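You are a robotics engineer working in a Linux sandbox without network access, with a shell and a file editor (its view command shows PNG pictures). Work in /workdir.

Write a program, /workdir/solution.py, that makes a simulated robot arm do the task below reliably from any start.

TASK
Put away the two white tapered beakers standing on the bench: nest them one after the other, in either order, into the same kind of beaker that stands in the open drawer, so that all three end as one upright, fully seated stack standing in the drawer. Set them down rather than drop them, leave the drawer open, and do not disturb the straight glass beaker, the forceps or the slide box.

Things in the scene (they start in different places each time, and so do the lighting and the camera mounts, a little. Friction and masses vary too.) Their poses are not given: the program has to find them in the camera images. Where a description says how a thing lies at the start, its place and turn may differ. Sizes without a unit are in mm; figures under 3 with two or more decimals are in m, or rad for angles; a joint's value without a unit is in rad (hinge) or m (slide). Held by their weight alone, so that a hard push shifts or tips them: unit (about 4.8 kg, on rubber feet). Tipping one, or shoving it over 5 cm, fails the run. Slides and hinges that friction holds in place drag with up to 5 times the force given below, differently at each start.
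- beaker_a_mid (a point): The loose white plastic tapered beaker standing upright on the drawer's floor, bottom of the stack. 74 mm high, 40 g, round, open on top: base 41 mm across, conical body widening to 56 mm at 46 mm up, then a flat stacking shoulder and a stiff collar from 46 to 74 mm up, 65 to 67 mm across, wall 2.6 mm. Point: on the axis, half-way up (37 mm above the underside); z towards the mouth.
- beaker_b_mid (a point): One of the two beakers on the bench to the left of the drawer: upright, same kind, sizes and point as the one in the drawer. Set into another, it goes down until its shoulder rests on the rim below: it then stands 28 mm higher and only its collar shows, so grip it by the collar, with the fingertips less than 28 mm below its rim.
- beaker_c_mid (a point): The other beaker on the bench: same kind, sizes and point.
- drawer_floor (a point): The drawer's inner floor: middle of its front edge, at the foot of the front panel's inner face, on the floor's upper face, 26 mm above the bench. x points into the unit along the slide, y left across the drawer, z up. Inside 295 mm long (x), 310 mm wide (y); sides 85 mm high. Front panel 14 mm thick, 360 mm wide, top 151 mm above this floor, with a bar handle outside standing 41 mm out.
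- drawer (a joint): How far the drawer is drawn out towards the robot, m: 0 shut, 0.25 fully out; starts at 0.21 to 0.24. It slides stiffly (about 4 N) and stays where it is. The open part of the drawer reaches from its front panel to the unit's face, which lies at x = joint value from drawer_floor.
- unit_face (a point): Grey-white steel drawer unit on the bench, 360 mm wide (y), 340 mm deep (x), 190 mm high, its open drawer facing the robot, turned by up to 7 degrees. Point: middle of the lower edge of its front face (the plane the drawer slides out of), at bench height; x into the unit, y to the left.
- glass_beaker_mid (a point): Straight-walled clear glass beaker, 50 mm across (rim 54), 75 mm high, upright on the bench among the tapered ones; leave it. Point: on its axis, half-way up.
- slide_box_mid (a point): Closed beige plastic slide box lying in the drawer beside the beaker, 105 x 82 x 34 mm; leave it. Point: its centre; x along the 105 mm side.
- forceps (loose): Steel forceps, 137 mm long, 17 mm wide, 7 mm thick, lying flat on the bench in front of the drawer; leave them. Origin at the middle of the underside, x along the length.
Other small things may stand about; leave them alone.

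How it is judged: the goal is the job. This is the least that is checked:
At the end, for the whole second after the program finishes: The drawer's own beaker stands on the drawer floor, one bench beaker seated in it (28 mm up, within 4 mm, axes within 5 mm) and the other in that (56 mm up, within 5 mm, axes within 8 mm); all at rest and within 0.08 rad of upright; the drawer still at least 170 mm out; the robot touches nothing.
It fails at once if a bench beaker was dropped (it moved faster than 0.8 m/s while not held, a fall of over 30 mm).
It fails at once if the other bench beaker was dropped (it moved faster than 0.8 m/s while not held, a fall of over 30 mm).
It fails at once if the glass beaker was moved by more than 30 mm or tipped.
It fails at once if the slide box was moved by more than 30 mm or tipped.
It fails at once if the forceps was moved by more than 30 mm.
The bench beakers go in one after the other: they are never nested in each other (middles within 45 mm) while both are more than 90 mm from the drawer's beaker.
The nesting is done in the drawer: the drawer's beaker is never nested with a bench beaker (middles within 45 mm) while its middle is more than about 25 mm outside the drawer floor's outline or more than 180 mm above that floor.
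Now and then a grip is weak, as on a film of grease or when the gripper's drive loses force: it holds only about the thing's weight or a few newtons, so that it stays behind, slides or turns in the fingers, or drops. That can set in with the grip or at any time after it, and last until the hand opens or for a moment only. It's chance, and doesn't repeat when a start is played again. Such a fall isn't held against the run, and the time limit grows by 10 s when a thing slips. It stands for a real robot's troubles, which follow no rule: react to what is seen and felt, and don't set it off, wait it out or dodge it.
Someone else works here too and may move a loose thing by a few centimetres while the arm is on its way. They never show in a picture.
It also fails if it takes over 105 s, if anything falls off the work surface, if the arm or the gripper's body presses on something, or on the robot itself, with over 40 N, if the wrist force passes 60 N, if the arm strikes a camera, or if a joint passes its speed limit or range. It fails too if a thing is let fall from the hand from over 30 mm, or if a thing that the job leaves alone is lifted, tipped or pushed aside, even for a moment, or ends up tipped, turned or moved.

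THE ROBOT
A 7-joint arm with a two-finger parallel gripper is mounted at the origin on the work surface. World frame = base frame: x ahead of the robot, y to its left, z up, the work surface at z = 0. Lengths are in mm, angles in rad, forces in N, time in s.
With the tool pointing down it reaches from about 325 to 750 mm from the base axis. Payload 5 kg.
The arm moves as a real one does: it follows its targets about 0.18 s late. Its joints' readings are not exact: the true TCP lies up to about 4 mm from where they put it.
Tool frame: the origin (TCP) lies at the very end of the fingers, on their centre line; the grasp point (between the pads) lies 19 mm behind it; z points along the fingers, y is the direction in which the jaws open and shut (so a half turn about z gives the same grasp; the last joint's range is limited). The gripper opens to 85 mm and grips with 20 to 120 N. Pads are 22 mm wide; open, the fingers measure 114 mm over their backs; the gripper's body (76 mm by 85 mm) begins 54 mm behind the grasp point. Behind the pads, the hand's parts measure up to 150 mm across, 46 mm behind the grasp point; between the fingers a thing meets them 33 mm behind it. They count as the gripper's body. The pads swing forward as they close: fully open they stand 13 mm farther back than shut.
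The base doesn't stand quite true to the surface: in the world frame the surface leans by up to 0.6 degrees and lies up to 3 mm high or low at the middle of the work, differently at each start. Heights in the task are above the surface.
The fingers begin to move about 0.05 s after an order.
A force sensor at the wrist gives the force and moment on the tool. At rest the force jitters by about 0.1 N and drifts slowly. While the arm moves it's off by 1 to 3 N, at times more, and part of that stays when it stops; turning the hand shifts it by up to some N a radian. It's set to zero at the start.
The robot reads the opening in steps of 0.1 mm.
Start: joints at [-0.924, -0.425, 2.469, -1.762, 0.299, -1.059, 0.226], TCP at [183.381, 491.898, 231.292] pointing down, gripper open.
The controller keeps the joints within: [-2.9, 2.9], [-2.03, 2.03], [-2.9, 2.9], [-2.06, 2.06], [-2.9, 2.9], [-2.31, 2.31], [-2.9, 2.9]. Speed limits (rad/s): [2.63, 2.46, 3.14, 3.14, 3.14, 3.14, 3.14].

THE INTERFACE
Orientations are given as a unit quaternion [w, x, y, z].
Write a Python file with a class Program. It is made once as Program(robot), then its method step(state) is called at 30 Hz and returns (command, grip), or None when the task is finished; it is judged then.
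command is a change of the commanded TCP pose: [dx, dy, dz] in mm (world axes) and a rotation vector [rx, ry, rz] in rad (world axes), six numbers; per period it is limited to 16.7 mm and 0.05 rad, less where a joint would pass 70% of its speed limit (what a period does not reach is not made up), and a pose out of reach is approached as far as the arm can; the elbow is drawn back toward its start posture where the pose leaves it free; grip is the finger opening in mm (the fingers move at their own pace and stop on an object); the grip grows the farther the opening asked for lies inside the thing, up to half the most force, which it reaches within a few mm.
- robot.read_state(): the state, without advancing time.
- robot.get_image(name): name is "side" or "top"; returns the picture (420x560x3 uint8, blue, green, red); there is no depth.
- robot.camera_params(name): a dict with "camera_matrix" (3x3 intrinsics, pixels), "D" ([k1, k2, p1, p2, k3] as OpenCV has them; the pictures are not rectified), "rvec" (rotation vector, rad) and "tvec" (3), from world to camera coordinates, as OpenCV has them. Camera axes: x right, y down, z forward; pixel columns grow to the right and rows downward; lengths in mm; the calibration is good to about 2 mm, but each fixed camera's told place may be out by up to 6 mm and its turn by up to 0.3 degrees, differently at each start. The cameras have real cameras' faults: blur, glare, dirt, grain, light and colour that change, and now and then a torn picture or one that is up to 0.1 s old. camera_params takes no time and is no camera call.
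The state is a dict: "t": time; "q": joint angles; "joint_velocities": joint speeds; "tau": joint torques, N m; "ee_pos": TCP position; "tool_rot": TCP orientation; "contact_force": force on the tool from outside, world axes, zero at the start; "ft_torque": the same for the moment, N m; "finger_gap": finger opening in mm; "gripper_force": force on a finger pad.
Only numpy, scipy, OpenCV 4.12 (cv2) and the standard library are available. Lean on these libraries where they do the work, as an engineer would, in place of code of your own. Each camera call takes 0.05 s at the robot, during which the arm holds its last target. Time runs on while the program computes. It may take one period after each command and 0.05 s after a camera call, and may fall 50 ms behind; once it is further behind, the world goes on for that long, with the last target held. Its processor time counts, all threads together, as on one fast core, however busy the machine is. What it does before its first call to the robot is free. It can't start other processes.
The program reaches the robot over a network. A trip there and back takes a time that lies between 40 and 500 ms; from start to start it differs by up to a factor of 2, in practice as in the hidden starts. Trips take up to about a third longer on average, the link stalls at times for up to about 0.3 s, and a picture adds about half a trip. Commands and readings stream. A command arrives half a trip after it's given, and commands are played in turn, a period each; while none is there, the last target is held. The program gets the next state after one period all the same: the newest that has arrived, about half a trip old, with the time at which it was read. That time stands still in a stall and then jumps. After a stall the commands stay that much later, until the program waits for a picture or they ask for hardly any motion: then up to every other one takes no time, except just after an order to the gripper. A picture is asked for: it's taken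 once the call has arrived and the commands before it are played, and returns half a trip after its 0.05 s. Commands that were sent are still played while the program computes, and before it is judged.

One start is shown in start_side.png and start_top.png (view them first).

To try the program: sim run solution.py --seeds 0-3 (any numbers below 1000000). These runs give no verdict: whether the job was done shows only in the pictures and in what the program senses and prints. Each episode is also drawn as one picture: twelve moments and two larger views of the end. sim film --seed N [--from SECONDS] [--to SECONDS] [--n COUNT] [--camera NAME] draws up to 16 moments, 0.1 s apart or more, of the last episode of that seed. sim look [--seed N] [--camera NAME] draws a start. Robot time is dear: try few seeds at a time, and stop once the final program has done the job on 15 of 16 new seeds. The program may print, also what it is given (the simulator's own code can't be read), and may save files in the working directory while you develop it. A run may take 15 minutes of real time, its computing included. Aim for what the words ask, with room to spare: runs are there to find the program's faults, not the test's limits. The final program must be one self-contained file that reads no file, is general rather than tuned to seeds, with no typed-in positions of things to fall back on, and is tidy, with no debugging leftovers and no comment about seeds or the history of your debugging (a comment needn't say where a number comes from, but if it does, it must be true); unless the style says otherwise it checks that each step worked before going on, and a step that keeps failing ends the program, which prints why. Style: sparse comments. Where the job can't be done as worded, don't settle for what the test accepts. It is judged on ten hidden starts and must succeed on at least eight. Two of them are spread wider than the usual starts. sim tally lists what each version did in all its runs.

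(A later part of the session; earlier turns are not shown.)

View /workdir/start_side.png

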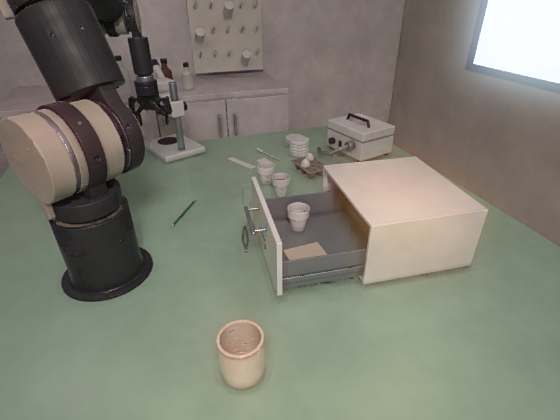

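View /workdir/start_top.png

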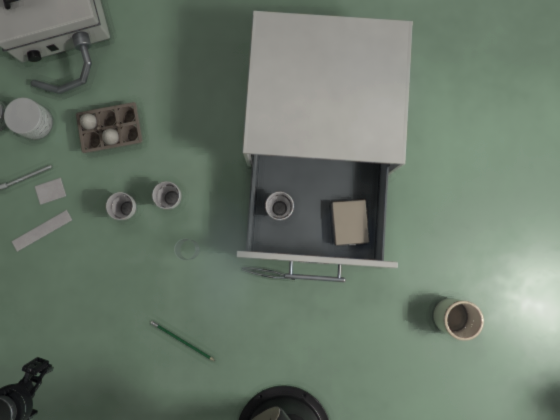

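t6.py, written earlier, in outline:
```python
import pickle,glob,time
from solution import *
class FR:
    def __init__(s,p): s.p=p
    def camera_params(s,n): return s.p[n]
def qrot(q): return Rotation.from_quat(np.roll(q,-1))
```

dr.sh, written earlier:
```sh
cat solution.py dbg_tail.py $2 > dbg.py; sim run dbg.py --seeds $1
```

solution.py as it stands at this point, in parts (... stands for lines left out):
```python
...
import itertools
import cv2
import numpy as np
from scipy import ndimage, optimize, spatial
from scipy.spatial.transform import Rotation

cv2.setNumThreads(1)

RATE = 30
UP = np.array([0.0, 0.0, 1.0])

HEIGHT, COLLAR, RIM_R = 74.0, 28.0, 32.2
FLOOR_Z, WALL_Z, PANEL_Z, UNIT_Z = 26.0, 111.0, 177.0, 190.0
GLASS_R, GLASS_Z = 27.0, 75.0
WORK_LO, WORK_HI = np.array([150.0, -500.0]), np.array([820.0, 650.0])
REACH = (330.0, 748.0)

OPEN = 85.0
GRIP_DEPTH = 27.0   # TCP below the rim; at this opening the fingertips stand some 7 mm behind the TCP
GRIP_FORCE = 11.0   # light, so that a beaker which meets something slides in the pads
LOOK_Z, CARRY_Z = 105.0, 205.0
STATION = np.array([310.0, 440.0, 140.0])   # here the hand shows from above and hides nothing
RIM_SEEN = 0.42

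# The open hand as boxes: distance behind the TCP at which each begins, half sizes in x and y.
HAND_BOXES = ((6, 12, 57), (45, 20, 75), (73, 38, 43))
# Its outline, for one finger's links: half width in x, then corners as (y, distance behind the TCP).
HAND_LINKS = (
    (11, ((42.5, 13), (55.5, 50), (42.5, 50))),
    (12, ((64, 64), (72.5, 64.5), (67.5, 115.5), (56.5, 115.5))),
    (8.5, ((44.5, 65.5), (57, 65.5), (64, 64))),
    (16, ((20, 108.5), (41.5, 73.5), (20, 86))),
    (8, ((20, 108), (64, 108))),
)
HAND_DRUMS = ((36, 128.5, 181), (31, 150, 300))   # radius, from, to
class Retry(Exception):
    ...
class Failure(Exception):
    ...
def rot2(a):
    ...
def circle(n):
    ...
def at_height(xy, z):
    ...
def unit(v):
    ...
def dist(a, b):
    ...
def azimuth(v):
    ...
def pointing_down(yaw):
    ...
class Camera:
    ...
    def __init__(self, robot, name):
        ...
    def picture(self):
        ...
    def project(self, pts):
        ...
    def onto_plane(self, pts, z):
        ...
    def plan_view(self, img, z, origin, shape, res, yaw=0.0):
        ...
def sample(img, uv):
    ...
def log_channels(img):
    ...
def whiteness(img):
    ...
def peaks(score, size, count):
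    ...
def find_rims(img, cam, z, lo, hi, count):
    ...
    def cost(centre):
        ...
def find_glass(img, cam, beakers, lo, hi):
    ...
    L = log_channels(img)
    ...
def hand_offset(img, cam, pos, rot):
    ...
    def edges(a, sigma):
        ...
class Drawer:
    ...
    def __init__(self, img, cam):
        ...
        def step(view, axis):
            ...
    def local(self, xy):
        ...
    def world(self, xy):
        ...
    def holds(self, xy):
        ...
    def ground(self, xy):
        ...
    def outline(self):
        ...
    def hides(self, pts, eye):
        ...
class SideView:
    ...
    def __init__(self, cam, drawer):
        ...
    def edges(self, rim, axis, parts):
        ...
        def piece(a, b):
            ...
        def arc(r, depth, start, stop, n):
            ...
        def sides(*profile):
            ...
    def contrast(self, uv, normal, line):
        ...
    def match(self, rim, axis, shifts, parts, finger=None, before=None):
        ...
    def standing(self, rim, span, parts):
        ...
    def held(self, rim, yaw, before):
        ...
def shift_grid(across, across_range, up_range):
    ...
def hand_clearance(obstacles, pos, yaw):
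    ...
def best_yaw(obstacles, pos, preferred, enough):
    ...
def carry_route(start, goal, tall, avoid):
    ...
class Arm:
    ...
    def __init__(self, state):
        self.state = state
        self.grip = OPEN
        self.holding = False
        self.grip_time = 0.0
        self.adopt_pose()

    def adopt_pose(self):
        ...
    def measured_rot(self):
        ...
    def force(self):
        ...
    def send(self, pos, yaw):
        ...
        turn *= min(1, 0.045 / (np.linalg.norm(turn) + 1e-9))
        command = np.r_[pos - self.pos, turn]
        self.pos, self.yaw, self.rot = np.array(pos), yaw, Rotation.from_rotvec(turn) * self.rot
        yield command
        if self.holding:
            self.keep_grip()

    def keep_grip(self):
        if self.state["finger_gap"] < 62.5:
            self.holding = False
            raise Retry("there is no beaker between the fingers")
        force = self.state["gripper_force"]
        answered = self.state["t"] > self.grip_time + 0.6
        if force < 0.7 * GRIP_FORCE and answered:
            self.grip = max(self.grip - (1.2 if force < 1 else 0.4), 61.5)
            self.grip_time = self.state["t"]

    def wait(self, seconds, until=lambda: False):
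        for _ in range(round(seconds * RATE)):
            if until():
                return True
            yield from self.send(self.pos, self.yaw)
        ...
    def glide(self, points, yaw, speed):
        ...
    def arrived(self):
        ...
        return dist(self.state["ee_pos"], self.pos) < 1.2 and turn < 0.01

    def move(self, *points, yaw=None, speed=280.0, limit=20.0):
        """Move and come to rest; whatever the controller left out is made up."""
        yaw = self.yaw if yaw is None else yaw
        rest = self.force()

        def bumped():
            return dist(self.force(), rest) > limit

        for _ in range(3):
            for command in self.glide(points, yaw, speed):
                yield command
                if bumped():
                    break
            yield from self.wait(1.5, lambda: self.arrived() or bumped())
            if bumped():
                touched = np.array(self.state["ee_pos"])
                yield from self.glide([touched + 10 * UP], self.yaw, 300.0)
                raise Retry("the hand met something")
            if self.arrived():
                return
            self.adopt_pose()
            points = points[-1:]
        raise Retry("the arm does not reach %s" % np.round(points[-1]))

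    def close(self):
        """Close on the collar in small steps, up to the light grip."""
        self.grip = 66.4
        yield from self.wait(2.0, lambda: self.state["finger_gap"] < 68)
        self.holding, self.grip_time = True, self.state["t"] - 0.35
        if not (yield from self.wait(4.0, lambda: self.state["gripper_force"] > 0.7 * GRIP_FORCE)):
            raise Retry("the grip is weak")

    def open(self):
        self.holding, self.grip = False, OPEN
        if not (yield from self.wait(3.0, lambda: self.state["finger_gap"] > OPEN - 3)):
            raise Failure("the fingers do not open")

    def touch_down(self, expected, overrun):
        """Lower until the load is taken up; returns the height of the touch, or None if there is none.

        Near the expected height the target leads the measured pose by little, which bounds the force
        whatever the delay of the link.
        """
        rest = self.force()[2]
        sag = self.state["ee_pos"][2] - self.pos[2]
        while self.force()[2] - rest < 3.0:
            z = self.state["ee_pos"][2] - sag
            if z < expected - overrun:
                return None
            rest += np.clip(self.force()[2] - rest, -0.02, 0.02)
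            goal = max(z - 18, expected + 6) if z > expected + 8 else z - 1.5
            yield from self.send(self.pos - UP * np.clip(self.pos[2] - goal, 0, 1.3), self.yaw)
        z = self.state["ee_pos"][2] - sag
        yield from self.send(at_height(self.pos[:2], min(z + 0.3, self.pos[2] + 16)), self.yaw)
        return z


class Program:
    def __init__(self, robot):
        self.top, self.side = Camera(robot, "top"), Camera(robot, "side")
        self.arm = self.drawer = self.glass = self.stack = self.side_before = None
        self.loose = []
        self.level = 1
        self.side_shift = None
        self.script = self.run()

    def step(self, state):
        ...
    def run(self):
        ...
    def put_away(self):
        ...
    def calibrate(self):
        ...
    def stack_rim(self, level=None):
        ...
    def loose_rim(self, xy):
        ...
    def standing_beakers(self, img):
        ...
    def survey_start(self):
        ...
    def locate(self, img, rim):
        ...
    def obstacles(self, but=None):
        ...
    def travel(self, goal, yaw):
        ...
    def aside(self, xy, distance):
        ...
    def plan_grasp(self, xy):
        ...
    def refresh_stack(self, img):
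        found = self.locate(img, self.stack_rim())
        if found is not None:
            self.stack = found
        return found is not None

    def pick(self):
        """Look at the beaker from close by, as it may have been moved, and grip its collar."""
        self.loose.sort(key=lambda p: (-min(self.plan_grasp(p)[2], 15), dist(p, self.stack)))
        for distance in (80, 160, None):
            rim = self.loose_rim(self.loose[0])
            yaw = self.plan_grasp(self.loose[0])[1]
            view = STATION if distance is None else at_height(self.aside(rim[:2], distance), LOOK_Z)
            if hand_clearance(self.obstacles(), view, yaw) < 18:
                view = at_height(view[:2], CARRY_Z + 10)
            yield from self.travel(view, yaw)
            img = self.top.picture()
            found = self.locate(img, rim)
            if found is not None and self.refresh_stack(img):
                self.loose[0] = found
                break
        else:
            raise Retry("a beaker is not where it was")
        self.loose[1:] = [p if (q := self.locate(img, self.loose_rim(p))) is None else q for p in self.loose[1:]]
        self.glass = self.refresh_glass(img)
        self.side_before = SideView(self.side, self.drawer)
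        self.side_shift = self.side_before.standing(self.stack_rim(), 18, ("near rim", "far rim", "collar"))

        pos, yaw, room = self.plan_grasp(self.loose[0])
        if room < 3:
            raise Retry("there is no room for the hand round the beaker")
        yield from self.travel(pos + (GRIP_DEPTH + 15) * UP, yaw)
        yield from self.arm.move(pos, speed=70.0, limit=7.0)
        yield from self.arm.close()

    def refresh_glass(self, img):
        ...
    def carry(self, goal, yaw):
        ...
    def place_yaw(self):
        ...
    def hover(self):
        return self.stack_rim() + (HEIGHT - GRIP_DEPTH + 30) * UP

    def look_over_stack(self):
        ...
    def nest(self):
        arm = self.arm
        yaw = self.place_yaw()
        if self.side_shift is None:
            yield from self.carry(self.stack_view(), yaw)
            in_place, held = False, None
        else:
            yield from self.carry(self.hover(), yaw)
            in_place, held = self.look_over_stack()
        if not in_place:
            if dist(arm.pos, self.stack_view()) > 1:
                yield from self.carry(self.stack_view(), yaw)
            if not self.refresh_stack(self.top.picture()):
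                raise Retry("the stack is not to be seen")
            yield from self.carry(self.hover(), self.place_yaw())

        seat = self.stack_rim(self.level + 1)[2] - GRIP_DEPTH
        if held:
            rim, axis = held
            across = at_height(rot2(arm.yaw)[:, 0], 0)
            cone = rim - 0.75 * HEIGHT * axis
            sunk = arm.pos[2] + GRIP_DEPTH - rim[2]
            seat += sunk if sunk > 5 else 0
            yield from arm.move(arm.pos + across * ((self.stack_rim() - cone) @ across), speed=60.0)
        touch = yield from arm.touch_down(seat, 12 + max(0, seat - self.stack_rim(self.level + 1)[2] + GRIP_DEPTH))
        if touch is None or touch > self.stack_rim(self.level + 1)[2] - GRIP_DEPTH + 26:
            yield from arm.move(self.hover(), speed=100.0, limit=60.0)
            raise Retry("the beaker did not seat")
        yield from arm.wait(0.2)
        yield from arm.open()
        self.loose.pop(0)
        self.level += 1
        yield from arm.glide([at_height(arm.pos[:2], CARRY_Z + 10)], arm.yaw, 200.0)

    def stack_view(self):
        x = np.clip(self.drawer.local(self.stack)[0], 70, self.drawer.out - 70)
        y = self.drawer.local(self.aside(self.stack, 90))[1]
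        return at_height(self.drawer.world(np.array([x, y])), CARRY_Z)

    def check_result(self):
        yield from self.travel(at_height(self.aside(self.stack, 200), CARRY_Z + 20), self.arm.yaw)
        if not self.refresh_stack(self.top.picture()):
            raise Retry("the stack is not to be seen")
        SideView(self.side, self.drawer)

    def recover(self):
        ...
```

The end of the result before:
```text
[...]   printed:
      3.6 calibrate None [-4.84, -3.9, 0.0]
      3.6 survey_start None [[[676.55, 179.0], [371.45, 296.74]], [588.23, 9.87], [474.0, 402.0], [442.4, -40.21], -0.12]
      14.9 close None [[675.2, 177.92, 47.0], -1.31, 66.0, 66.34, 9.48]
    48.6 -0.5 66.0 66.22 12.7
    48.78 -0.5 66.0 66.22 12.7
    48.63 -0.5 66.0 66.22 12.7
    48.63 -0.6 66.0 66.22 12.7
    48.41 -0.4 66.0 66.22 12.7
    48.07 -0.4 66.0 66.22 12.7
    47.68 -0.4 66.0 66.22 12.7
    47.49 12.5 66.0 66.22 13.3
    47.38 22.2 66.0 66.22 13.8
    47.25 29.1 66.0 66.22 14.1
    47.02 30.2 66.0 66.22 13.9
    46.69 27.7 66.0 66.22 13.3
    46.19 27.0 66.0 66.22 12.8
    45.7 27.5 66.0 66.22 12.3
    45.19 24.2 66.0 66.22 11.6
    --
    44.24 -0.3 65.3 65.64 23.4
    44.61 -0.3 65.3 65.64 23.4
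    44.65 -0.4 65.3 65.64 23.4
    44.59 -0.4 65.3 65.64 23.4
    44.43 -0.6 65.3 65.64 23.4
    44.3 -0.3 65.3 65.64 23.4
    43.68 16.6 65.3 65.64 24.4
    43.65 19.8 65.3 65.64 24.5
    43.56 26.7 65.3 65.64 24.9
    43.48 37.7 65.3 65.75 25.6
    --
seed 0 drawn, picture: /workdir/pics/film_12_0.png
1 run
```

```bash
cd /workdir; python3 - <<'E'
s=open('solution.py').read()
def rep(a,b):
    global s
    assert s.count(a)==1,(a,s.count(a)); s=s.replace(a,b)
def between(a,b,new):
    global s
    i=s.index(a);j=s.index(b,i) if b else len(s); s=s[:i]+new+s[j:]
rep("74.0, 28.0, 32.2","74.0, 28.0, 31.7")
rep("GRIP_FORCE = 11.0   # light, so that a beaker which meets something slides in the pads","GRIP_FORCE = 6.5    # least pad force; light, so that a beaker which meets something slides in the pads")
rep("        self.grip_time = 0.0\n","        self.free_force = self.force()\n")
between("    def keep_grip","    def wait",'''    def keep_grip(self):
        """Tighten by one small step whenever the fingers have obeyed the last order and still press too little."""
        gap, force = self.state["finger_gap"], self.state["gripper_force"]
        if gap < 62.5:
            self.holding = False
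            raise Retry("there is no beaker between the fingers")
        if force < GRIP_FORCE and gap - self.grip < 0.22 + force / 55:
            self.grip -= 0.45 if self.grip > 64.5 or force > 1 else 2.5

''')
rep('''        rest = self.force()

        def bumped():
            return dist(self.force(), rest) > limit
''','''
        def bumped():
            return dist(self.force(), self.free_force) > limit
''')
rep('''            if self.arrived():
                return
''','''            if self.arrived():
                self.free_force += np.clip(self.force() - self.free_force, -1, 1)
                return
''')
between("    def close(self)","    def open",'''    def close(self):
        """Close on the collar. The pads swing forward and press it down, so the hand then eases up."""
        self.grip, self.holding = 69.0, True
        self.grip = 67.0
        if not (yield from self.wait(5.0, lambda: self.state["gripper_force"] > GRIP_FORCE)):
            raise Retry("the grip is weak")

''')
rep('''        self.grip, self.holding = 69.0, True
        self.grip = 67.0
''','''        self.grip, self.holding = 67.0, True
''')
rep('''Close on the collar. The pads swing forward and press it down, so the hand then eases up."""''','''Close on the collar, up to the light grip."""''')
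rep('''        yield from self.arm.close()
''','''        self.picked_at = pos
        yield from self.arm.close()
        yield from self.arm.move(pos + 12 * UP, speed=60.0, limit=45.0)
''')
rep("self.stack = self.side_before = None","self.stack = self.side_before = self.picked_at = None")
rep("        self.side_shift = None\n","        self.side_shift = self.placed_at = None\n        self.aim = np.zeros(2)\n")
rep('''        if found is not None:
            self.stack = found
        return found is not None
''','''        if found is None:
            return False
        # A nested beaker stays where the hand let go of it, which shows the camera's error in the drawer.
        if self.placed_at is not None and dist(found, self.placed_at) < 10:
            self.aim = self.placed_at - found
        self.stack, self.placed_at = found, None
        return True
''')
rep("return self.stack_rim() + (HEIGHT - GRIP_DEPTH + 30) * UP","return self.stack_rim() + np.r_[self.aim, HEIGHT - GRIP_DEPTH + 30]")
rep("        self.loose.pop(0)\n","        self.loose.pop(0)\n        self.placed_at = arm.pos[:2]\n")
between("    def check_result",None,'''    def stack_reaches(self, level):
        """Whether the side camera sees a whole rim at that level of the stack."""
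        rim = self.stack_rim(level) + (0 if self.side_shift is None else self.side_shift)
        return any(SideView(self.side, self.drawer).standing(rim, 14, WHOLE_COLLAR) is not None for _ in range(2))

    def check_result(self):
        yield from self.travel(at_height(self.aside(self.stack, 220), CARRY_Z + 20), self.arm.yaw)
        if not (self.refresh_stack(self.top.picture()) and self.stack_reaches(3)):
            raise Retry("the finished stack is not to be seen")

    def put_back(self):
        if self.arm.pos[2] > self.picked_at[2] + 20:
            yaw = self.plan_grasp(self.loose[0])[1]
            yield from self.carry(self.picked_at + 35 * UP, yaw)
        if self.arm.pos[2] > self.picked_at[2] + 1:
            yield from self.arm.touch_down(self.picked_at[2], 8)

    def recover(self):
        """Empty the hand, draw back and take stock of the beakers."""
        arm = self.arm
        if arm.holding:
            try:
                yield from self.put_back()
            except Retry as why:
                if arm.holding:
                    raise Failure("the beaker cannot be put back: %s" % why)
        yield from arm.open()
        yield from arm.glide([at_height(arm.pos[:2], max(arm.pos[2], CARRY_Z + 10))], arm.yaw, 200.0)
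        yield from self.travel(STATION + 40 * UP, azimuth(STATION))
        for _ in range(3):
            img = self.top.picture()
            bench, inside = self.standing_beakers(img)
            self.loose = bench + [p for p in inside if dist(p, self.stack) > 45]
            if not self.refresh_stack(img):
                continue
            if len(self.loose) + self.level < 3 and self.stack_reaches(self.level + 1):
                self.level += 1
            if len(self.loose) + self.level >= 3:
                self.level = max(1, 3 - len(self.loose))
                return
        raise Failure("a beaker is missing")
''')
rep('''18, ("near rim", "far rim", "collar"))''','18, WHOLE_COLLAR)')
rep("RIM_SEEN = 0.42\n","RIM_SEEN = 0.42\nWHOLE_COLLAR = (\"near rim\", \"far rim\", \"collar\")\n")
open('solution.py','w').write(s)
E
cat >> dbg_tail.py <<'E'
_trace(_P,'stack_reaches')
E
sh dr.sh 4-11
```

```text
seed 4: ran (47.84 s, 0.37 s of it while the program computed)
  peaks (forces smoothed over 0.04 s; joint_speed as a share of its limit): {'wrist_N': 21.42, 'joint_speed': 0.41}
  printed:
      3.5 calibrate None [2.7, -0.64, 0.0]
      3.5 survey_start None [[[653.39, 144.18], [569.35, 294.13]], [601.87, -155.98], [500.0, 366.0], [489.69, -191.23], -0.1]
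      12.2 close None [[653.24, 145.81, 47.0], -0.04, 67.0, 67.28, 8.25]
      16.5 look_over_stack [True, [[602.78, -156.4, 203.0], [0.0, 0.0, 1.0]]] [[601.87, -155.98, 177.0], [0.0, 0.0, 1.0]]
      21.8 touch_down 102.3 [[600.96, -155.57, 102.6], -0.43, 9.33, -2.68]
      32.2 close None [[569.13, 293.41, 47.0], -0.05, 65.2, 65.52, 12.47]
      36.6 look_over_stack [True, [[598.23, -154.32, 233.0], [-0.05, 0.02, 1.0]]] [[600.96, -155.57, 205.0], [0.89, -0.45, 1.0]]
      42.0 touch_down 130.0 [[601.29, -155.72, 130.3], -0.43, 13.57, -2.68]
      45.5 stack_reaches True 
    Done: the three beakers stand nested in the drawer.
    data/r_17803.pkl
seed 5: ran (48.3 s, 0.28 s of it while the program computed)
  peaks (forces smoothed over 0.04 s; joint_speed as a share of its limit): {'wrist_N': 19.61, 'joint_speed': 0.41}
  printed:
      3.3 calibrate None [0.08, -1.9, 0.0]
      3.3 survey_start None [[[624.73, 223.51], [398.82, 466.55]], [604.9, -84.23], [482.0, 220.0], [470.01, -145.8], -0.05]
      11.0 close None [[624.44, 222.73, 47.0], 0.08, 67.0, 67.16, 8.09]
      15.2 look_over_stack [True, [[604.09, -84.94, 206.0], [0.0, 0.0, 1.0]]] [[604.98, -85.41, 177.0], [0.0, 0.0, 1.0]]
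      21.4 touch_down 98.92 [[605.86, -85.88, 99.22], -0.49, 8.87, -2.56]
      30.2 close None [[399.03, 466.52, 47.0], 0.6, 67.0, 67.51, 8.73]
      35.3 look_over_stack [True, [[600.56, -83.07, 237.0], [0.0, 0.0, 1.0]]] [[605.86, -85.88, 205.0], [1.78, -0.92, 2.0]]
      42.8 touch_down 124.81 [[609.97, -88.06, 125.11], -0.49, 13.9, -2.56]
      46.1 stack_reaches True 
    Done: the three beakers stand nested in the drawer.
    data/r_15688.pkl
seed 6: ran (55.92 s, 0.28 s of it while the program computed)
  peaks (forces smoothed over 0.04 s; joint_speed as a share of its limit): {'wrist_N': 19.96, 'joint_speed': 0.54}
  printed:
      3.6 calibrate None [4.52, 2.4, 0.0]
      3.6 survey_start None [[[382.06, 329.84], [432.32, 237.4]], [479.68, -237.76], [648.0, 258.0], [415.8, -213.64], -0.03]
      14.1 close None [[432.25, 236.44, 47.0], -0.28, 64.75, 65.05, 11.27]
      19.5 look_over_stack [True, [[480.66, -237.96, 205.0], [-0.05, 0.01, 1.0]]] [[479.68, -237.76, 177.0], [-2.77, 1.15, 6.0]]
      25.9 touch_down 99.72 [[475.85, -236.99, 100.02], -0.2, 13.13, -2.73]
      37.8 close None [[384.35, 327.92, 47.0], 0.44, 67.0, 67.39, 12.62]
      42.9 look_over_stack [True, [[477.72, -237.71, 236.0], [0.0, 0.0, 1.0]]] [[475.85, -236.99, 205.0], [-2.77, 1.14, 5.0]]
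      50.0 touch_down 127.44 [[476.18, -237.12, 127.74], -0.37, 14.49, -2.7]
      53.6 stack_reaches True 
    Done: the three beakers stand nested in the drawer.
    data/r_5848.pkl
seed 7: ran (57.12 s, 0.23 s of it while the program computed)
  peaks (forces smoothed over 0.04 s; joint_speed as a share of its limit): {'wrist_N': 21.42, 'joint_speed': 0.41}
  printed:
      3.6 calibrate None [3.76, 2.36, 0.0]
      3.6 survey_start None [[[527.77, 256.21], [435.58, 304.51]], [600.59, -84.28], [614.0, 318.0], [523.17, -1.5], -0.07]
      12.2 close None [[527.77, 256.21, 47.0], 1.76, 65.65, 65.99, 11.59]
      18.0 look_over_stack [False, None] [[600.58, -84.38, 177.0], [-6.24, 3.18, 0.0]]
      27.7 touch_down 98.93 [[600.67, -84.42, 99.23], -0.49, 14.11, -2.55]
      37.4 close None [[436.31, 303.67, 47.0], 0.35, 67.0, 67.51, 8.69]
      41.9 look_over_stack [True, [[598.9, -83.49, 237.0], [0.0, 0.0, 1.0]]] [[600.67, -84.42, 205.0], [-7.13, 3.63, 0.0]]
      51.1 touch_down 127.62 [[602.19, -85.21, 127.92], -0.48, 13.8, -2.54]
      54.6 stack_reaches True 
    Done: the three beakers stand nested in the drawer.
    data/r_12599.pkl
seed 8: ran (41.59 s, 0.41 s of it while the program computed)
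  peaks (forces smoothed over 0.04 s; joint_speed as a share of its limit): {'wrist_N': 25.87, 'joint_speed': 0.44}; upsets: ['beaker_b was moved 16 mm at 5.4 s']
  printed:
      3.4 calibrate None [-0.32, 0.3, 0.0]
      3.4 survey_start None [[[477.0, 371.73], [404.2, 192.95]], [536.2, -72.24], [638.0, 236.0], [457.28, -131.42], 0.07]
      9.9 close None [[404.42, 192.84, 47.0], 0.18, 67.0, 67.28, 12.38]
      13.8 look_over_stack [True, [[536.2, -72.24, 205.0], [-0.05, 0.02, 1.0]]] [[536.2, -72.24, 177.0], [0.93, -0.36, -5.0]]
      19.0 touch_down 100.14 [[533.52, -71.12, 100.44], -0.4, 13.75, -2.39]
      27.2 close None [[486.18, 384.03, 47.0], 0.41, 67.0, 67.28, 10.93]
      31.4 look_over_stack [True, [[535.37, -71.9, 232.0], [0.0, 0.0, 1.0]]] [[533.52, -71.12, 205.0], [0.93, -0.36, -6.0]]
      36.3 touch_down 129.66 [[533.37, -71.06, 129.96], -0.4, 12.71, -2.4]
      39.5 stack_reaches True 
    Done: the three beakers stand nested in the drawer.
    data/r_15989.pkl
seed 9: ran (43.68 s, 0.29 s of it while the program computed)
  peaks (forces smoothed over 0.04 s; joint_speed as a share of its limit): {'wrist_N': 18.5, 'joint_speed': 0.42}; upsets: ['beaker_b was moved 22 mm at 4.8 s']
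  printed:
      3.3 calibrate None [-6.5, -4.78, 0.0]
      3.3 survey_start None [[[531.91, 159.83], [418.48, 288.3]], [556.67, -189.73], [628.0, 264.0], [439.53, -135.67], 0.07]
      10.8 close None [[531.13, 157.07, 47.0], 0.03, 66.1, 66.34, 8.77]
      14.7 look_over_stack [True, [[557.53, -190.9, 205.0], [0.0, 0.0, 1.0]]] [[556.61, -190.49, 177.0], [-4.49, 2.19, 0.0]]
      19.6 touch_down 102.75 [[555.7, -190.09, 103.05], -0.42, 10.8, -2.7]
      28.1 close None [[400.23, 279.32, 47.0], 0.35, 66.55, 67.16, 7.55]
      33.2 look_over_stack [True, [[553.87, -189.28, 231.0], [0.0, 0.0, 1.0]]] [[555.7, -190.09, 205.0], [-3.6, 1.75, -2.0]]
      38.5 touch_down 130.48 [[557.43, -190.85, 130.78], -0.41, 14.89, -2.69]
      41.6 stack_reaches True 
    Done: the three beakers stand nested in the drawer.
    data/r_26013.pkl
seed 10: ran (53.38 s, 0.27 s of it while the program computed)
  peaks (forces smoothed over 0.04 s; joint_speed as a share of its limit): {'wrist_N': 15.41, 'joint_speed': 0.44}
  printed:
      3.5 calibrate None [-0.3, -1.52, 0.0]
      3.5 survey_start None [[[628.92, 179.1], [471.4, 426.49]], [668.61, -197.39], [472.0, 272.0], [488.77, -230.48], -0.09]
      13.6 close None [[628.25, 180.08, 47.0], 0.02, 64.3, 64.93, 10.71]
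      18.4 look_over_stack [True, [[668.95, -198.29, 204.0], [0.0, 0.0, 1.0]]] [[668.95, -198.29, 177.0], [-2.52, 1.63, 7.0]]
      24.4 touch_down 99.56 [[668.95, -198.29, 99.86], -0.11, 22.7, -2.84]
      35.6 close None [[471.68, 424.92, 47.0], 0.47, 64.75, 65.05, 6.9]
      40.9 look_over_stack [True, [[665.03, -197.5, 237.0], [-0.05, 0.01, 1.0]]] [[668.95, -198.29, 205.0], [-1.68, 1.08, 6.0]]
      47.6 touch_down 125.6 [[669.24, -198.35, 125.9], -0.2, 12.44, -2.81]
      51.1 stack_reaches True 
    Done: the three beakers stand nested in the drawer.
    data/r_11267.pkl
seed 11: ran (40.43 s, 0.32 s of it while the program computed)
  peaks (forces smoothed over 0.04 s; joint_speed as a share of its limit): {'wrist_N': 20.17, 'joint_speed': 0.4}
  printed:
      3.2 calibrate None [9.14, -0.7, 0.0]
      3.2 survey_start None [[[430.78, 179.33], [628.04, 334.03]], [626.32, 4.35], [486.0, 364.0], [493.59, -10.65], -0.1]
      9.9 close None [[430.78, 179.33, 47.0], -0.13, 66.1, 66.46, 6.67]
      14.9 look_over_stack [True, [[626.23, 4.23, 202.0], [0.0, 0.0, 1.0]]] [[626.23, 4.23, 177.0], [-1.81, 0.84, 3.0]]
      19.7 touch_down 102.97 [[626.23, 4.23, 103.27], -0.43, 10.17, -2.43]
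      27.0 close None [[628.17, 333.92, 47.0], 0.23, 67.0, 67.51, 6.55]
      30.6 look_over_stack [True, [[626.23, 4.23, 231.0], [-0.05, 0.02, 1.0]]] [[626.23, 4.23, 205.0], [-0.91, 0.42, 3.0]]
      35.2 touch_down 130.81 [[622.5, 5.94, 131.11], -0.43, 11.23, -2.41]
      38.4 stack_reaches True 
    Done: the three beakers stand nested in the drawer.
    data/r_29343.pkl
seed 4 drawn, picture: /workdir/pics/film_20_4.png
seed 5 drawn, picture: /workdir/pics/film_20_5.png
seed 6 drawn, picture: /workdir/pics/film_20_6.png
seed 7 drawn, picture: /workdir/pics/film_20_7.png
seed 8 drawn, picture: /workdir/pics/film_20_8.png
seed 9 drawn, picture: /workdir/pics/film_20_9.png
seed 10 drawn, picture: /workdir/pics/film_20_10.png
seed 11 drawn, picture: /workdir/pics/film_20_11.png
8 run
```

```bash
cd /workdir; cat > t8.py <<'E'
import pickle,glob,sys
from solution import *
from t6 import FR,draw
def load(f):
    d=pickle.load(open(f,'rb'));side=Camera(FR(d['p']),'side');dr=Drawer.__new__(Drawer);dr.__dict__=d['drawer'];return d,side,dr
def view(side,dr,img):
    side.picture=lambda:img; return SideView(side,dr)
def stats(sv,rim,span,parts):
    G=shift_grid(unit(np.cross(UP,sv.cam.pos-rim)),(-span,span),(-span,span));sc,k=sv.match(rim,UP,G,parts);g=G[sc.argmax()]
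    return g,'%s n%d %.2f/%.2f'%(g.round(0).tolist(),k,sc.max(),sc[dist(G,g)>6].max())
if __name__=='__main__':
  cols=[]
  for n in sys.argv[1:]:
    d,side,dr=load('data/r_%s.pkl'%n);col=[];print(n)
    for e in d['ev']:
        if e['cam']!='side':continue
        sv=view(side,dr,e['img']);rim=at_height(e['stack'],72+28*e['level'])
        if not e['hold']:
            before=sv;g,t=stats(sv,rim,18,WHOLE_COLLAR);print('  ref',e['level'],t,'| next level',stats(sv,rim+g+28*UP,14,WHOLE_COLLAR)[1])
            if e['level']==3: col.append(draw(e['img'],sv,[],rim-30*UP))
        elif e['shift'] is not None:
            g,t=stats(sv,rim+e['shift'],12,("near rim","collar"));h=sv.held(e['pos']+27*UP+e['shift'],e['yaw'],before);print('  over',t,h and ((h[0]-e['pos']-27*UP-e['shift']).round(0),h[1].round(2)))
            col.append(draw(e['img'],sv,[(rim+e['shift']+g,UP,("near rim","collar"))]+([(h[0],h[1],("near rim","collar","cone"))] if h else []),rim+50*UP))
    col=(col+[np.zeros((448,392,3),np.uint8)]*3)[:3];cols.append(np.vstack(col))
  while len(cols)%4: cols.append(cols[0]*0)
  cv2.imwrite('a.png',cv2.resize(np.vstack([np.hstack(cols[i:i+4]) for i in range(0,len(cols),4)]),None,fx=.8,fy=.8,interpolation=cv2.INTER_AREA))
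E
python3 t8.py 17803 15688 5848 12599 15989 26013 11267 29343
python3 - <<'E'
import pickle,numpy as np
d=pickle.load(open('data/r_11267.pkl','rb'))
for st,p,g in d['log'][::2]:
    if 11<st['t']<15.5: print('%.2f'%st['t'],p.round(1),st['ee_pos'].round(1),st['contact_force'].round(1),round(g,2),round(st['finger_gap'],2),round(st['gripper_force'],1))
E
```

View /workdir/a.png

```text
17803
  ref 1 [0.0, 0.0, 1.0] n20 0.60/0.30 | next level [0.0, -0.0, -4.0] n20 0.28/0.26
  over [1.0, -0.0, 0.0] n16 0.57/0.39 (array([ 1., -0., -1.]), array([0., 0., 1.]))
  ref 2 [1.0, -0.0, 1.0] n20 0.63/0.35 | next level [1.0, -0.0, 5.0] n20 0.32/0.31
  over [0.0, 0.0, 0.0] n16 0.62/0.43 (array([-3.,  1.,  1.]), array([-0.05,  0.02,  1.  ]))
  ref 3 [0.0, 0.0, 2.0] n20 0.64/0.40 | next level [0.0, -0.0, -5.0] n20 0.30/0.29
15688
  ref 1 [0.0, 0.0, 1.0] n20 0.61/0.36 | next level [-2.0, 1.0, -14.0] n20 0.27/0.27
  over [0.0, 0.0, 1.0] n16 0.66/0.46 (array([-1.,  0.,  2.]), array([0., 0., 1.]))
  ref 2 [2.0, -1.0, 2.0] n20 0.64/0.39 | next level [0.0, -0.0, -7.0] n20 0.38/0.31
  over [0.0, 0.0, 0.0] n16 0.63/0.49 (array([-5.,  3.,  5.]), array([0., 0., 1.]))
  ref 3 [1.0, -0.0, 2.0] n20 0.56/0.35 | next level [-10.0, 5.0, 6.0] n20 0.25/0.25
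5848
  ref 1 [-3.0, 1.0, 6.0] n13 0.53/0.22 | next level [5.0, -2.0, 14.0] n17 0.27/0.25
  over [1.0, -0.0, -1.0] n9 0.55/0.36 (array([ 1., -0.,  1.]), array([-0.05,  0.01,  1.  ]))
  ref 2 [-3.0, 1.0, 5.0] n17 0.55/0.29 | next level [1.0, -0.0, -2.0] n20 0.29/0.29
  over [0.0, 0.0, 0.0] n13 0.53/0.33 (array([ 2., -1.,  4.]), array([0., 0., 1.]))
  ref 3 [-2.0, 1.0, 6.0] n20 0.65/0.32 | next level [-1.0, 0.0, -14.0] n20 0.29/0.29
12599
  ref 1 [-6.0, 3.0, 0.0] n16 0.66/0.31 | next level [0.0, -0.0, -5.0] n18 0.28/0.28
  over [0.0, -0.0, -1.0] n8 0.61/0.35 (array([ 0., -0.,  4.]), array([0., 0., 1.]))
  ref 2 [-7.0, 4.0, 0.0] n20 0.58/0.32 | next level [4.0, -2.0, -13.0] n20 0.30/0.26
  over [2.0, -1.0, 0.0] n14 0.50/0.36 (array([-2.,  1.,  5.]), array([0., 0., 1.]))
  ref 3 [-6.0, 3.0, -1.0] n20 0.60/0.34 | next level [-2.0, 1.0, 3.0] n20 0.28/0.26
15989
  ref 1 [1.0, -0.0, -5.0] n14 0.65/0.36 | next level [-1.0, 0.0, -5.0] n18 0.28/0.25
  over [1.0, -0.0, 1.0] n9 0.65/0.44 (array([-0.,  0.,  1.]), array([-0.05,  0.02,  1.  ]))
  ref 2 [1.0, -0.0, -6.0] n19 0.60/0.34 | next level [1.0, -0.0, 5.0] n20 0.28/0.27
  over [0.0, 0.0, 0.0] n13 0.59/0.43 (array([ 2., -1.,  0.]), array([0., 0., 1.]))
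  ref 3 [1.0, -0.0, -5.0] n20 0.56/0.34 | next level [0.0, -0.0, -14.0] n20 0.25/0.24
26013
  ref 1 [-4.0, 2.0, 0.0] n20 0.56/0.26 | next level [0.0, -0.0, -4.0] n20 0.27/0.23
  over [0.0, 0.0, 0.0] n16 0.57/0.32 (array([ 1., -0.,  1.]), array([0., 0., 1.]))
  ref 2 [-4.0, 2.0, -2.0] n20 0.56/0.28 | next level [8.0, -4.0, 14.0] n20 0.24/0.23
  over [0.0, 0.0, 0.0] n16 0.58/0.36 (array([-2.,  1., -1.]), array([0., 0., 1.]))
  ref 3 [-4.0, 2.0, -1.0] n20 0.50/0.26 | next level [3.0, -1.0, -1.0] n20 0.27/0.24
11267
  ref 1 [-3.0, 2.0, 7.0] n20 0.64/0.34 | next level [0.0, -0.0, -5.0] n20 0.25/0.25
  over [0.0, 0.0, 0.0] n16 0.56/0.35 (array([ 0., -0.,  0.]), array([0., 0., 1.]))
  ref 2 [-2.0, 1.0, 6.0] n20 0.63/0.36 | next level [-1.0, 1.0, -6.0] n20 0.30/0.30
  over [0.0, 0.0, 0.0] n16 0.62/0.45 (array([-4.,  1.,  5.]), array([-0.05,  0.01,  1.  ]))
  ref 3 [-2.0, 1.0, 5.0] n20 0.60/0.35 | next level [12.0, -8.0, 8.0] n20 0.29/0.26
29343
  ref 1 [-2.0, 1.0, 3.0] n20 0.63/0.38 | next level [0.0, -0.0, -4.0] n20 0.26/0.24
  over [0.0, 0.0, 0.0] n16 0.61/0.45 (array([ 0.,  0., -2.]), array([0., 0., 1.]))
  ref 2 [-1.0, 0.0, 3.0] n20 0.57/0.37 | next level [2.0, -1.0, 3.0] n20 0.29/0.25
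  over [0.0, 0.0, 0.0] n16 0.57/0.43 (array([-0.,  0., -1.]), array([-0.05,  0.02,  1.  ]))
  ref 3 [-1.0, 0.0, 2.0] n20 0.54/0.31 | next level [2.0, -1.0, 1.0] n20 0.32/0.26
11.03 [628.2 180.1  47. ] [628.1 179.6  58.4] [-0.2  1.  -1.2] 85.0 84.94 0.0
11.08 [628.2 180.1  47. ] [628.  179.6  55. ] [0.4 0.3 0. ] 85.0 84.94 0.0
11.17 [628.2 180.1  47. ] [628.  179.6  51.2] [0.8 0.6 0.1] 85.0 84.94 0.0
11.22 [628.2 180.1  47. ] [628.  179.7  49.4] [ 0.4  0.6 -0.3] 85.0 84.94 0.0
11.29 [628.2 180.1  47. ] [628.1 179.9  48.1] [ 0.5  0.3 -0.3] 67.0 84.94 0.0
11.37 [628.2 180.1  47. ] [628.1 180.3  47.6] [0.4 0.5 0.2] 67.0 84.94 0.0
11.43 [628.2 180.1  47. ] [628.2 180.5  47.4] [0.4 0.6 0. ] 67.0 84.94 0.0
11.47 [628.2 180.1  47. ] [628.2 180.5  47.3] [0.5 0.7 0. ] 67.0 84.94 0.0
11.57 [628.2 180.1  47. ] [628.3 180.5  47.2] [0.9 0.4 0.1] 67.0 84.94 0.0
11.62 [628.2 180.1  47. ] [628.3 180.5  47.2] [0.8 0.5 0. ] 67.0 84.47 0.0
11.68 [628.2 180.1  47. ] [628.3 180.5  47.2] [0.5 0.4 0.2] 67.0 77.22 0.0
11.76 [628.2 180.1  47. ] [628.3 180.4  47.3] [ 0.5  0.4 -0. ] 67.0 67.74 0.0
11.83 [628.2 180.1  47. ] [628.3 180.4  47.2] [0.6 0.5 0.2] 66.55 67.04 0.0
11.89 [628.2 180.1  47. ] [628.3 180.4  47.2] [0.5 0.5 0. ] 66.55 67.04 0.0
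11.95 [628.2 180.1  47. ] [628.3 180.3  47.1] [0.6 0.6 0.2] 66.55 67.04 0.0
12.03 [628.2 180.1  47. ] [628.3 180.3  47.1] [0.5 0.4 0.1] 66.55 67.04 0.0
12.10 [628.2 180.1  47. ] [628.3 180.3  47.1] [ 0.6  0.4 -0.1] 66.55 67.04 0.0
12.15 [628.2 180.1  47. ] [628.3 180.3  47.1] [0.7 0.6 0.1] 66.1 66.57 0.0
12.22 [628.2 180.1  47. ] [628.3 180.3  47.1] [0.7 0.3 0.2] 66.1 66.57 0.0
12.29 [628.2 180.1  47. ] [628.3 180.3  47.1] [0.5 0.4 0.1] 66.1 66.57 0.0
12.35 [628.2 180.1  47. ] [628.3 180.3  47.1] [ 0.8  0.5 -0. ] 66.1 66.57 0.0
12.43 [628.2 180.1  47. ] [628.3 180.3  47.1] [0.5 0.5 0.2] 66.1 66.57 0.0
12.48 [628.2 180.1  47. ] [628.3 180.3  47.1] [ 0.6  0.6 -0. ] 65.65 66.11 0.0
12.57 [628.2 180.1  47. ] [628.3 180.3  47.1] [ 0.5  0.5 -0. ] 65.65 66.11 0.0
12.63 [628.2 180.1  47. ] [628.3 180.3  47.1] [0.5 0.5 0. ] 65.65 66.11 0.0
12.68 [628.2 180.1  47. ] [628.3 180.3  47.1] [0.5 0.4 0.1] 65.65 66.11 0.0
12.76 [628.2 180.1  47. ] [628.3 180.3  47.1] [0.5 0.5 0.1] 65.65 66.11 0.0
12.83 [628.2 180.1  47. ] [628.3 180.3  47.1] [0.4 0.4 0. ] 65.2 65.75 0.0
12.90 [628.2 180.1  47. ] [628.3 180.3  47.1] [0.5 0.5 0. ] 65.2 65.64 0.0
12.96 [628.2 180.1  47. ] [628.3 180.3  47.1] [0.7 0.6 0.1] 65.2 65.64 0.0
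12.96 [628.2 180.1  47. ] [628.3 180.3  47.1] [0.7 0.6 0.1] 65.2 65.64 0.0
12.96 [628.2 180.1  47. ] [628.3 180.3  47.1] [0.7 0.6 0.1] 65.2 65.64 0.0
13.16 [628.2 180.1  47. ] [628.3 180.3  47.1] [0.7 0.3 0.3] 64.75 65.4 0.0
13.21 [628.2 180.1  47. ] [628.3 180.3  47.1] [0.2 0.6 2. ] 64.75 65.29 2.0
13.30 [628.2 180.1  47. ] [628.3 180.3  47.2] [0.5 0.5 0.1] 64.75 65.29 2.2
13.35 [628.2 180.1  47. ] [628.3 180.3  47.2] [0.3 0.6 0.1] 64.75 65.29 2.2
13.43 [628.2 180.1  47. ] [628.4 180.3  47.1] [0.4 0.6 1.4] 64.75 65.29 2.2
13.48 [628.2 180.1  47. ] [628.3 180.3  47.1] [0.6 0.4 1.8] 64.75 65.29 2.2
13.57 [628.2 180.1  47. ] [628.4 180.3  47.2] [0.3 0.8 1.9] 64.75 65.29 2.2
13.63 [628.2 180.1  47. ] [628.4 180.3  47.2] [-0.2  0.9  5. ] 64.3 64.93 10.7
13.69 [628.2 180.1  47.5] [628.4 180.3  47.2] [0.6 0.4 1.3] 64.3 64.93 11.1
13.77 [628.2 180.1  48.8] [628.4 180.3  47.2] [0.4 0.6 4. ] 64.3 64.93 11.3
13.82 [628.2 180.1  50.8] [628.4 180.3  47.2] [0.2 0.9 5.1] 64.3 64.93 11.3
13.89 [628.2 180.1  53. ] [628.4 180.3  47.2] [0.4 0.9 5.2] 64.3 64.93 11.3
13.97 [628.2 180.1  55.2] [628.4 180.3  47.2] [0.2 0.4 5.5] 64.3 64.93 11.3
14.02 [628.2 180.1  57.2] [628.4 180.3  47.2] [-0.5  0.5 11.5] 64.3 64.82 17.0
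14.09 [628.2 180.1  58.4] [628.4 180.3  47.3] [-0.4  0.5  6.7] 64.3 64.7 21.7
14.16 [628.2 180.1  59. ] [628.4 180.3  47.3] [0.7 0.3 2.4] 64.3 64.7 21.9
14.22 [628.2 180.1  59. ] [628.4 180.3  47.5] [ 0.5  0.4 -0.5] 64.3 64.7 22.1
14.30 [628.2 180.1  59. ] [628.3 180.2  48.1] [ 0.5  1.1 -0.3] 64.3 64.7 22.1
14.37 [628.2 180.1  59. ] [627.8 180.   49.4] [-0.2  0.9 -0.5] 64.3 64.7 22.1
14.43 [628.2 180.1  59. ] [627.6 179.6  51.4] [ 0.3  0.7 -0.9] 64.3 64.7 22.1
14.49 [628.2 180.1  59. ] [627.8 179.3  53.5] [ 0.4  0.3 -0.8] 64.3 64.7 22.1
14.56 [628.2 180.1  59. ] [628.3 179.3  56.1] [ 0.3  0.8 -0.4] 64.3 64.7 22.1
14.63 [628.2 180.1  59. ] [628.7 179.9  58.3] [ 0.7  0.9 -0.7] 64.3 64.7 22.1
14.70 [628.2 180.1  61.1] [628.7 180.4  59.3] [ 0.4  0.9 -0.4] 64.3 64.7 22.1
14.76 [628.2 180.1  66. ] [628.7 180.5  59.5] [ 0.6  0.6 -0.5] 64.3 64.7 22.1
14.82 [628.2 180.1  73.6] [628.6 180.3  59.5] [ 0.4  0.8 -0.8] 64.3 64.7 22.1
14.89 [628.2 180.1  84.1] [628.6 180.1  59.4] [ 0.6  0.6 -0.5] 64.3 64.7 22.1
14.94 [628.2 180.1  97.3] [628.6 180.   59.4] [ 0.4  0.7 -0.5] 64.3 64.7 22.1
15.02 [628.2 180.1 112.6] [628.5 180.   59.3] [ 0.5  0.6 -0.5] 64.3 64.7 22.1
15.10 [628.2 180.1 127.9] [627.9 179.8  59.6] [ 1.2  0.7 -1. ] 64.3 64.7 22.1
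15.15 [628.2 180.1 143.2] [627.3 179.6  60.7] [ 1.   0.4 -1. ] 64.3 64.7 22.2
15.23 [628.2 180.1 158.5] [626.7 179.2  66. ] [-0.2  0.8 -1.6] 64.3 64.7 22.2
15.28 [628.3 179.4 173.2] [626.8 179.   71.8] [ 0.3  0.9 -1.8] 64.3 64.7 22.2
15.37 [628.7 176.1 185.1] [627.5 179.2  85.7] [ 1.   0.5 -0.6] 64.3 64.7 22.2
15.43 [629.3 170.  194.3] [628.1 179.9  99.8] [0.8 0.6 0.4] 64.3 64.7 22.2
```

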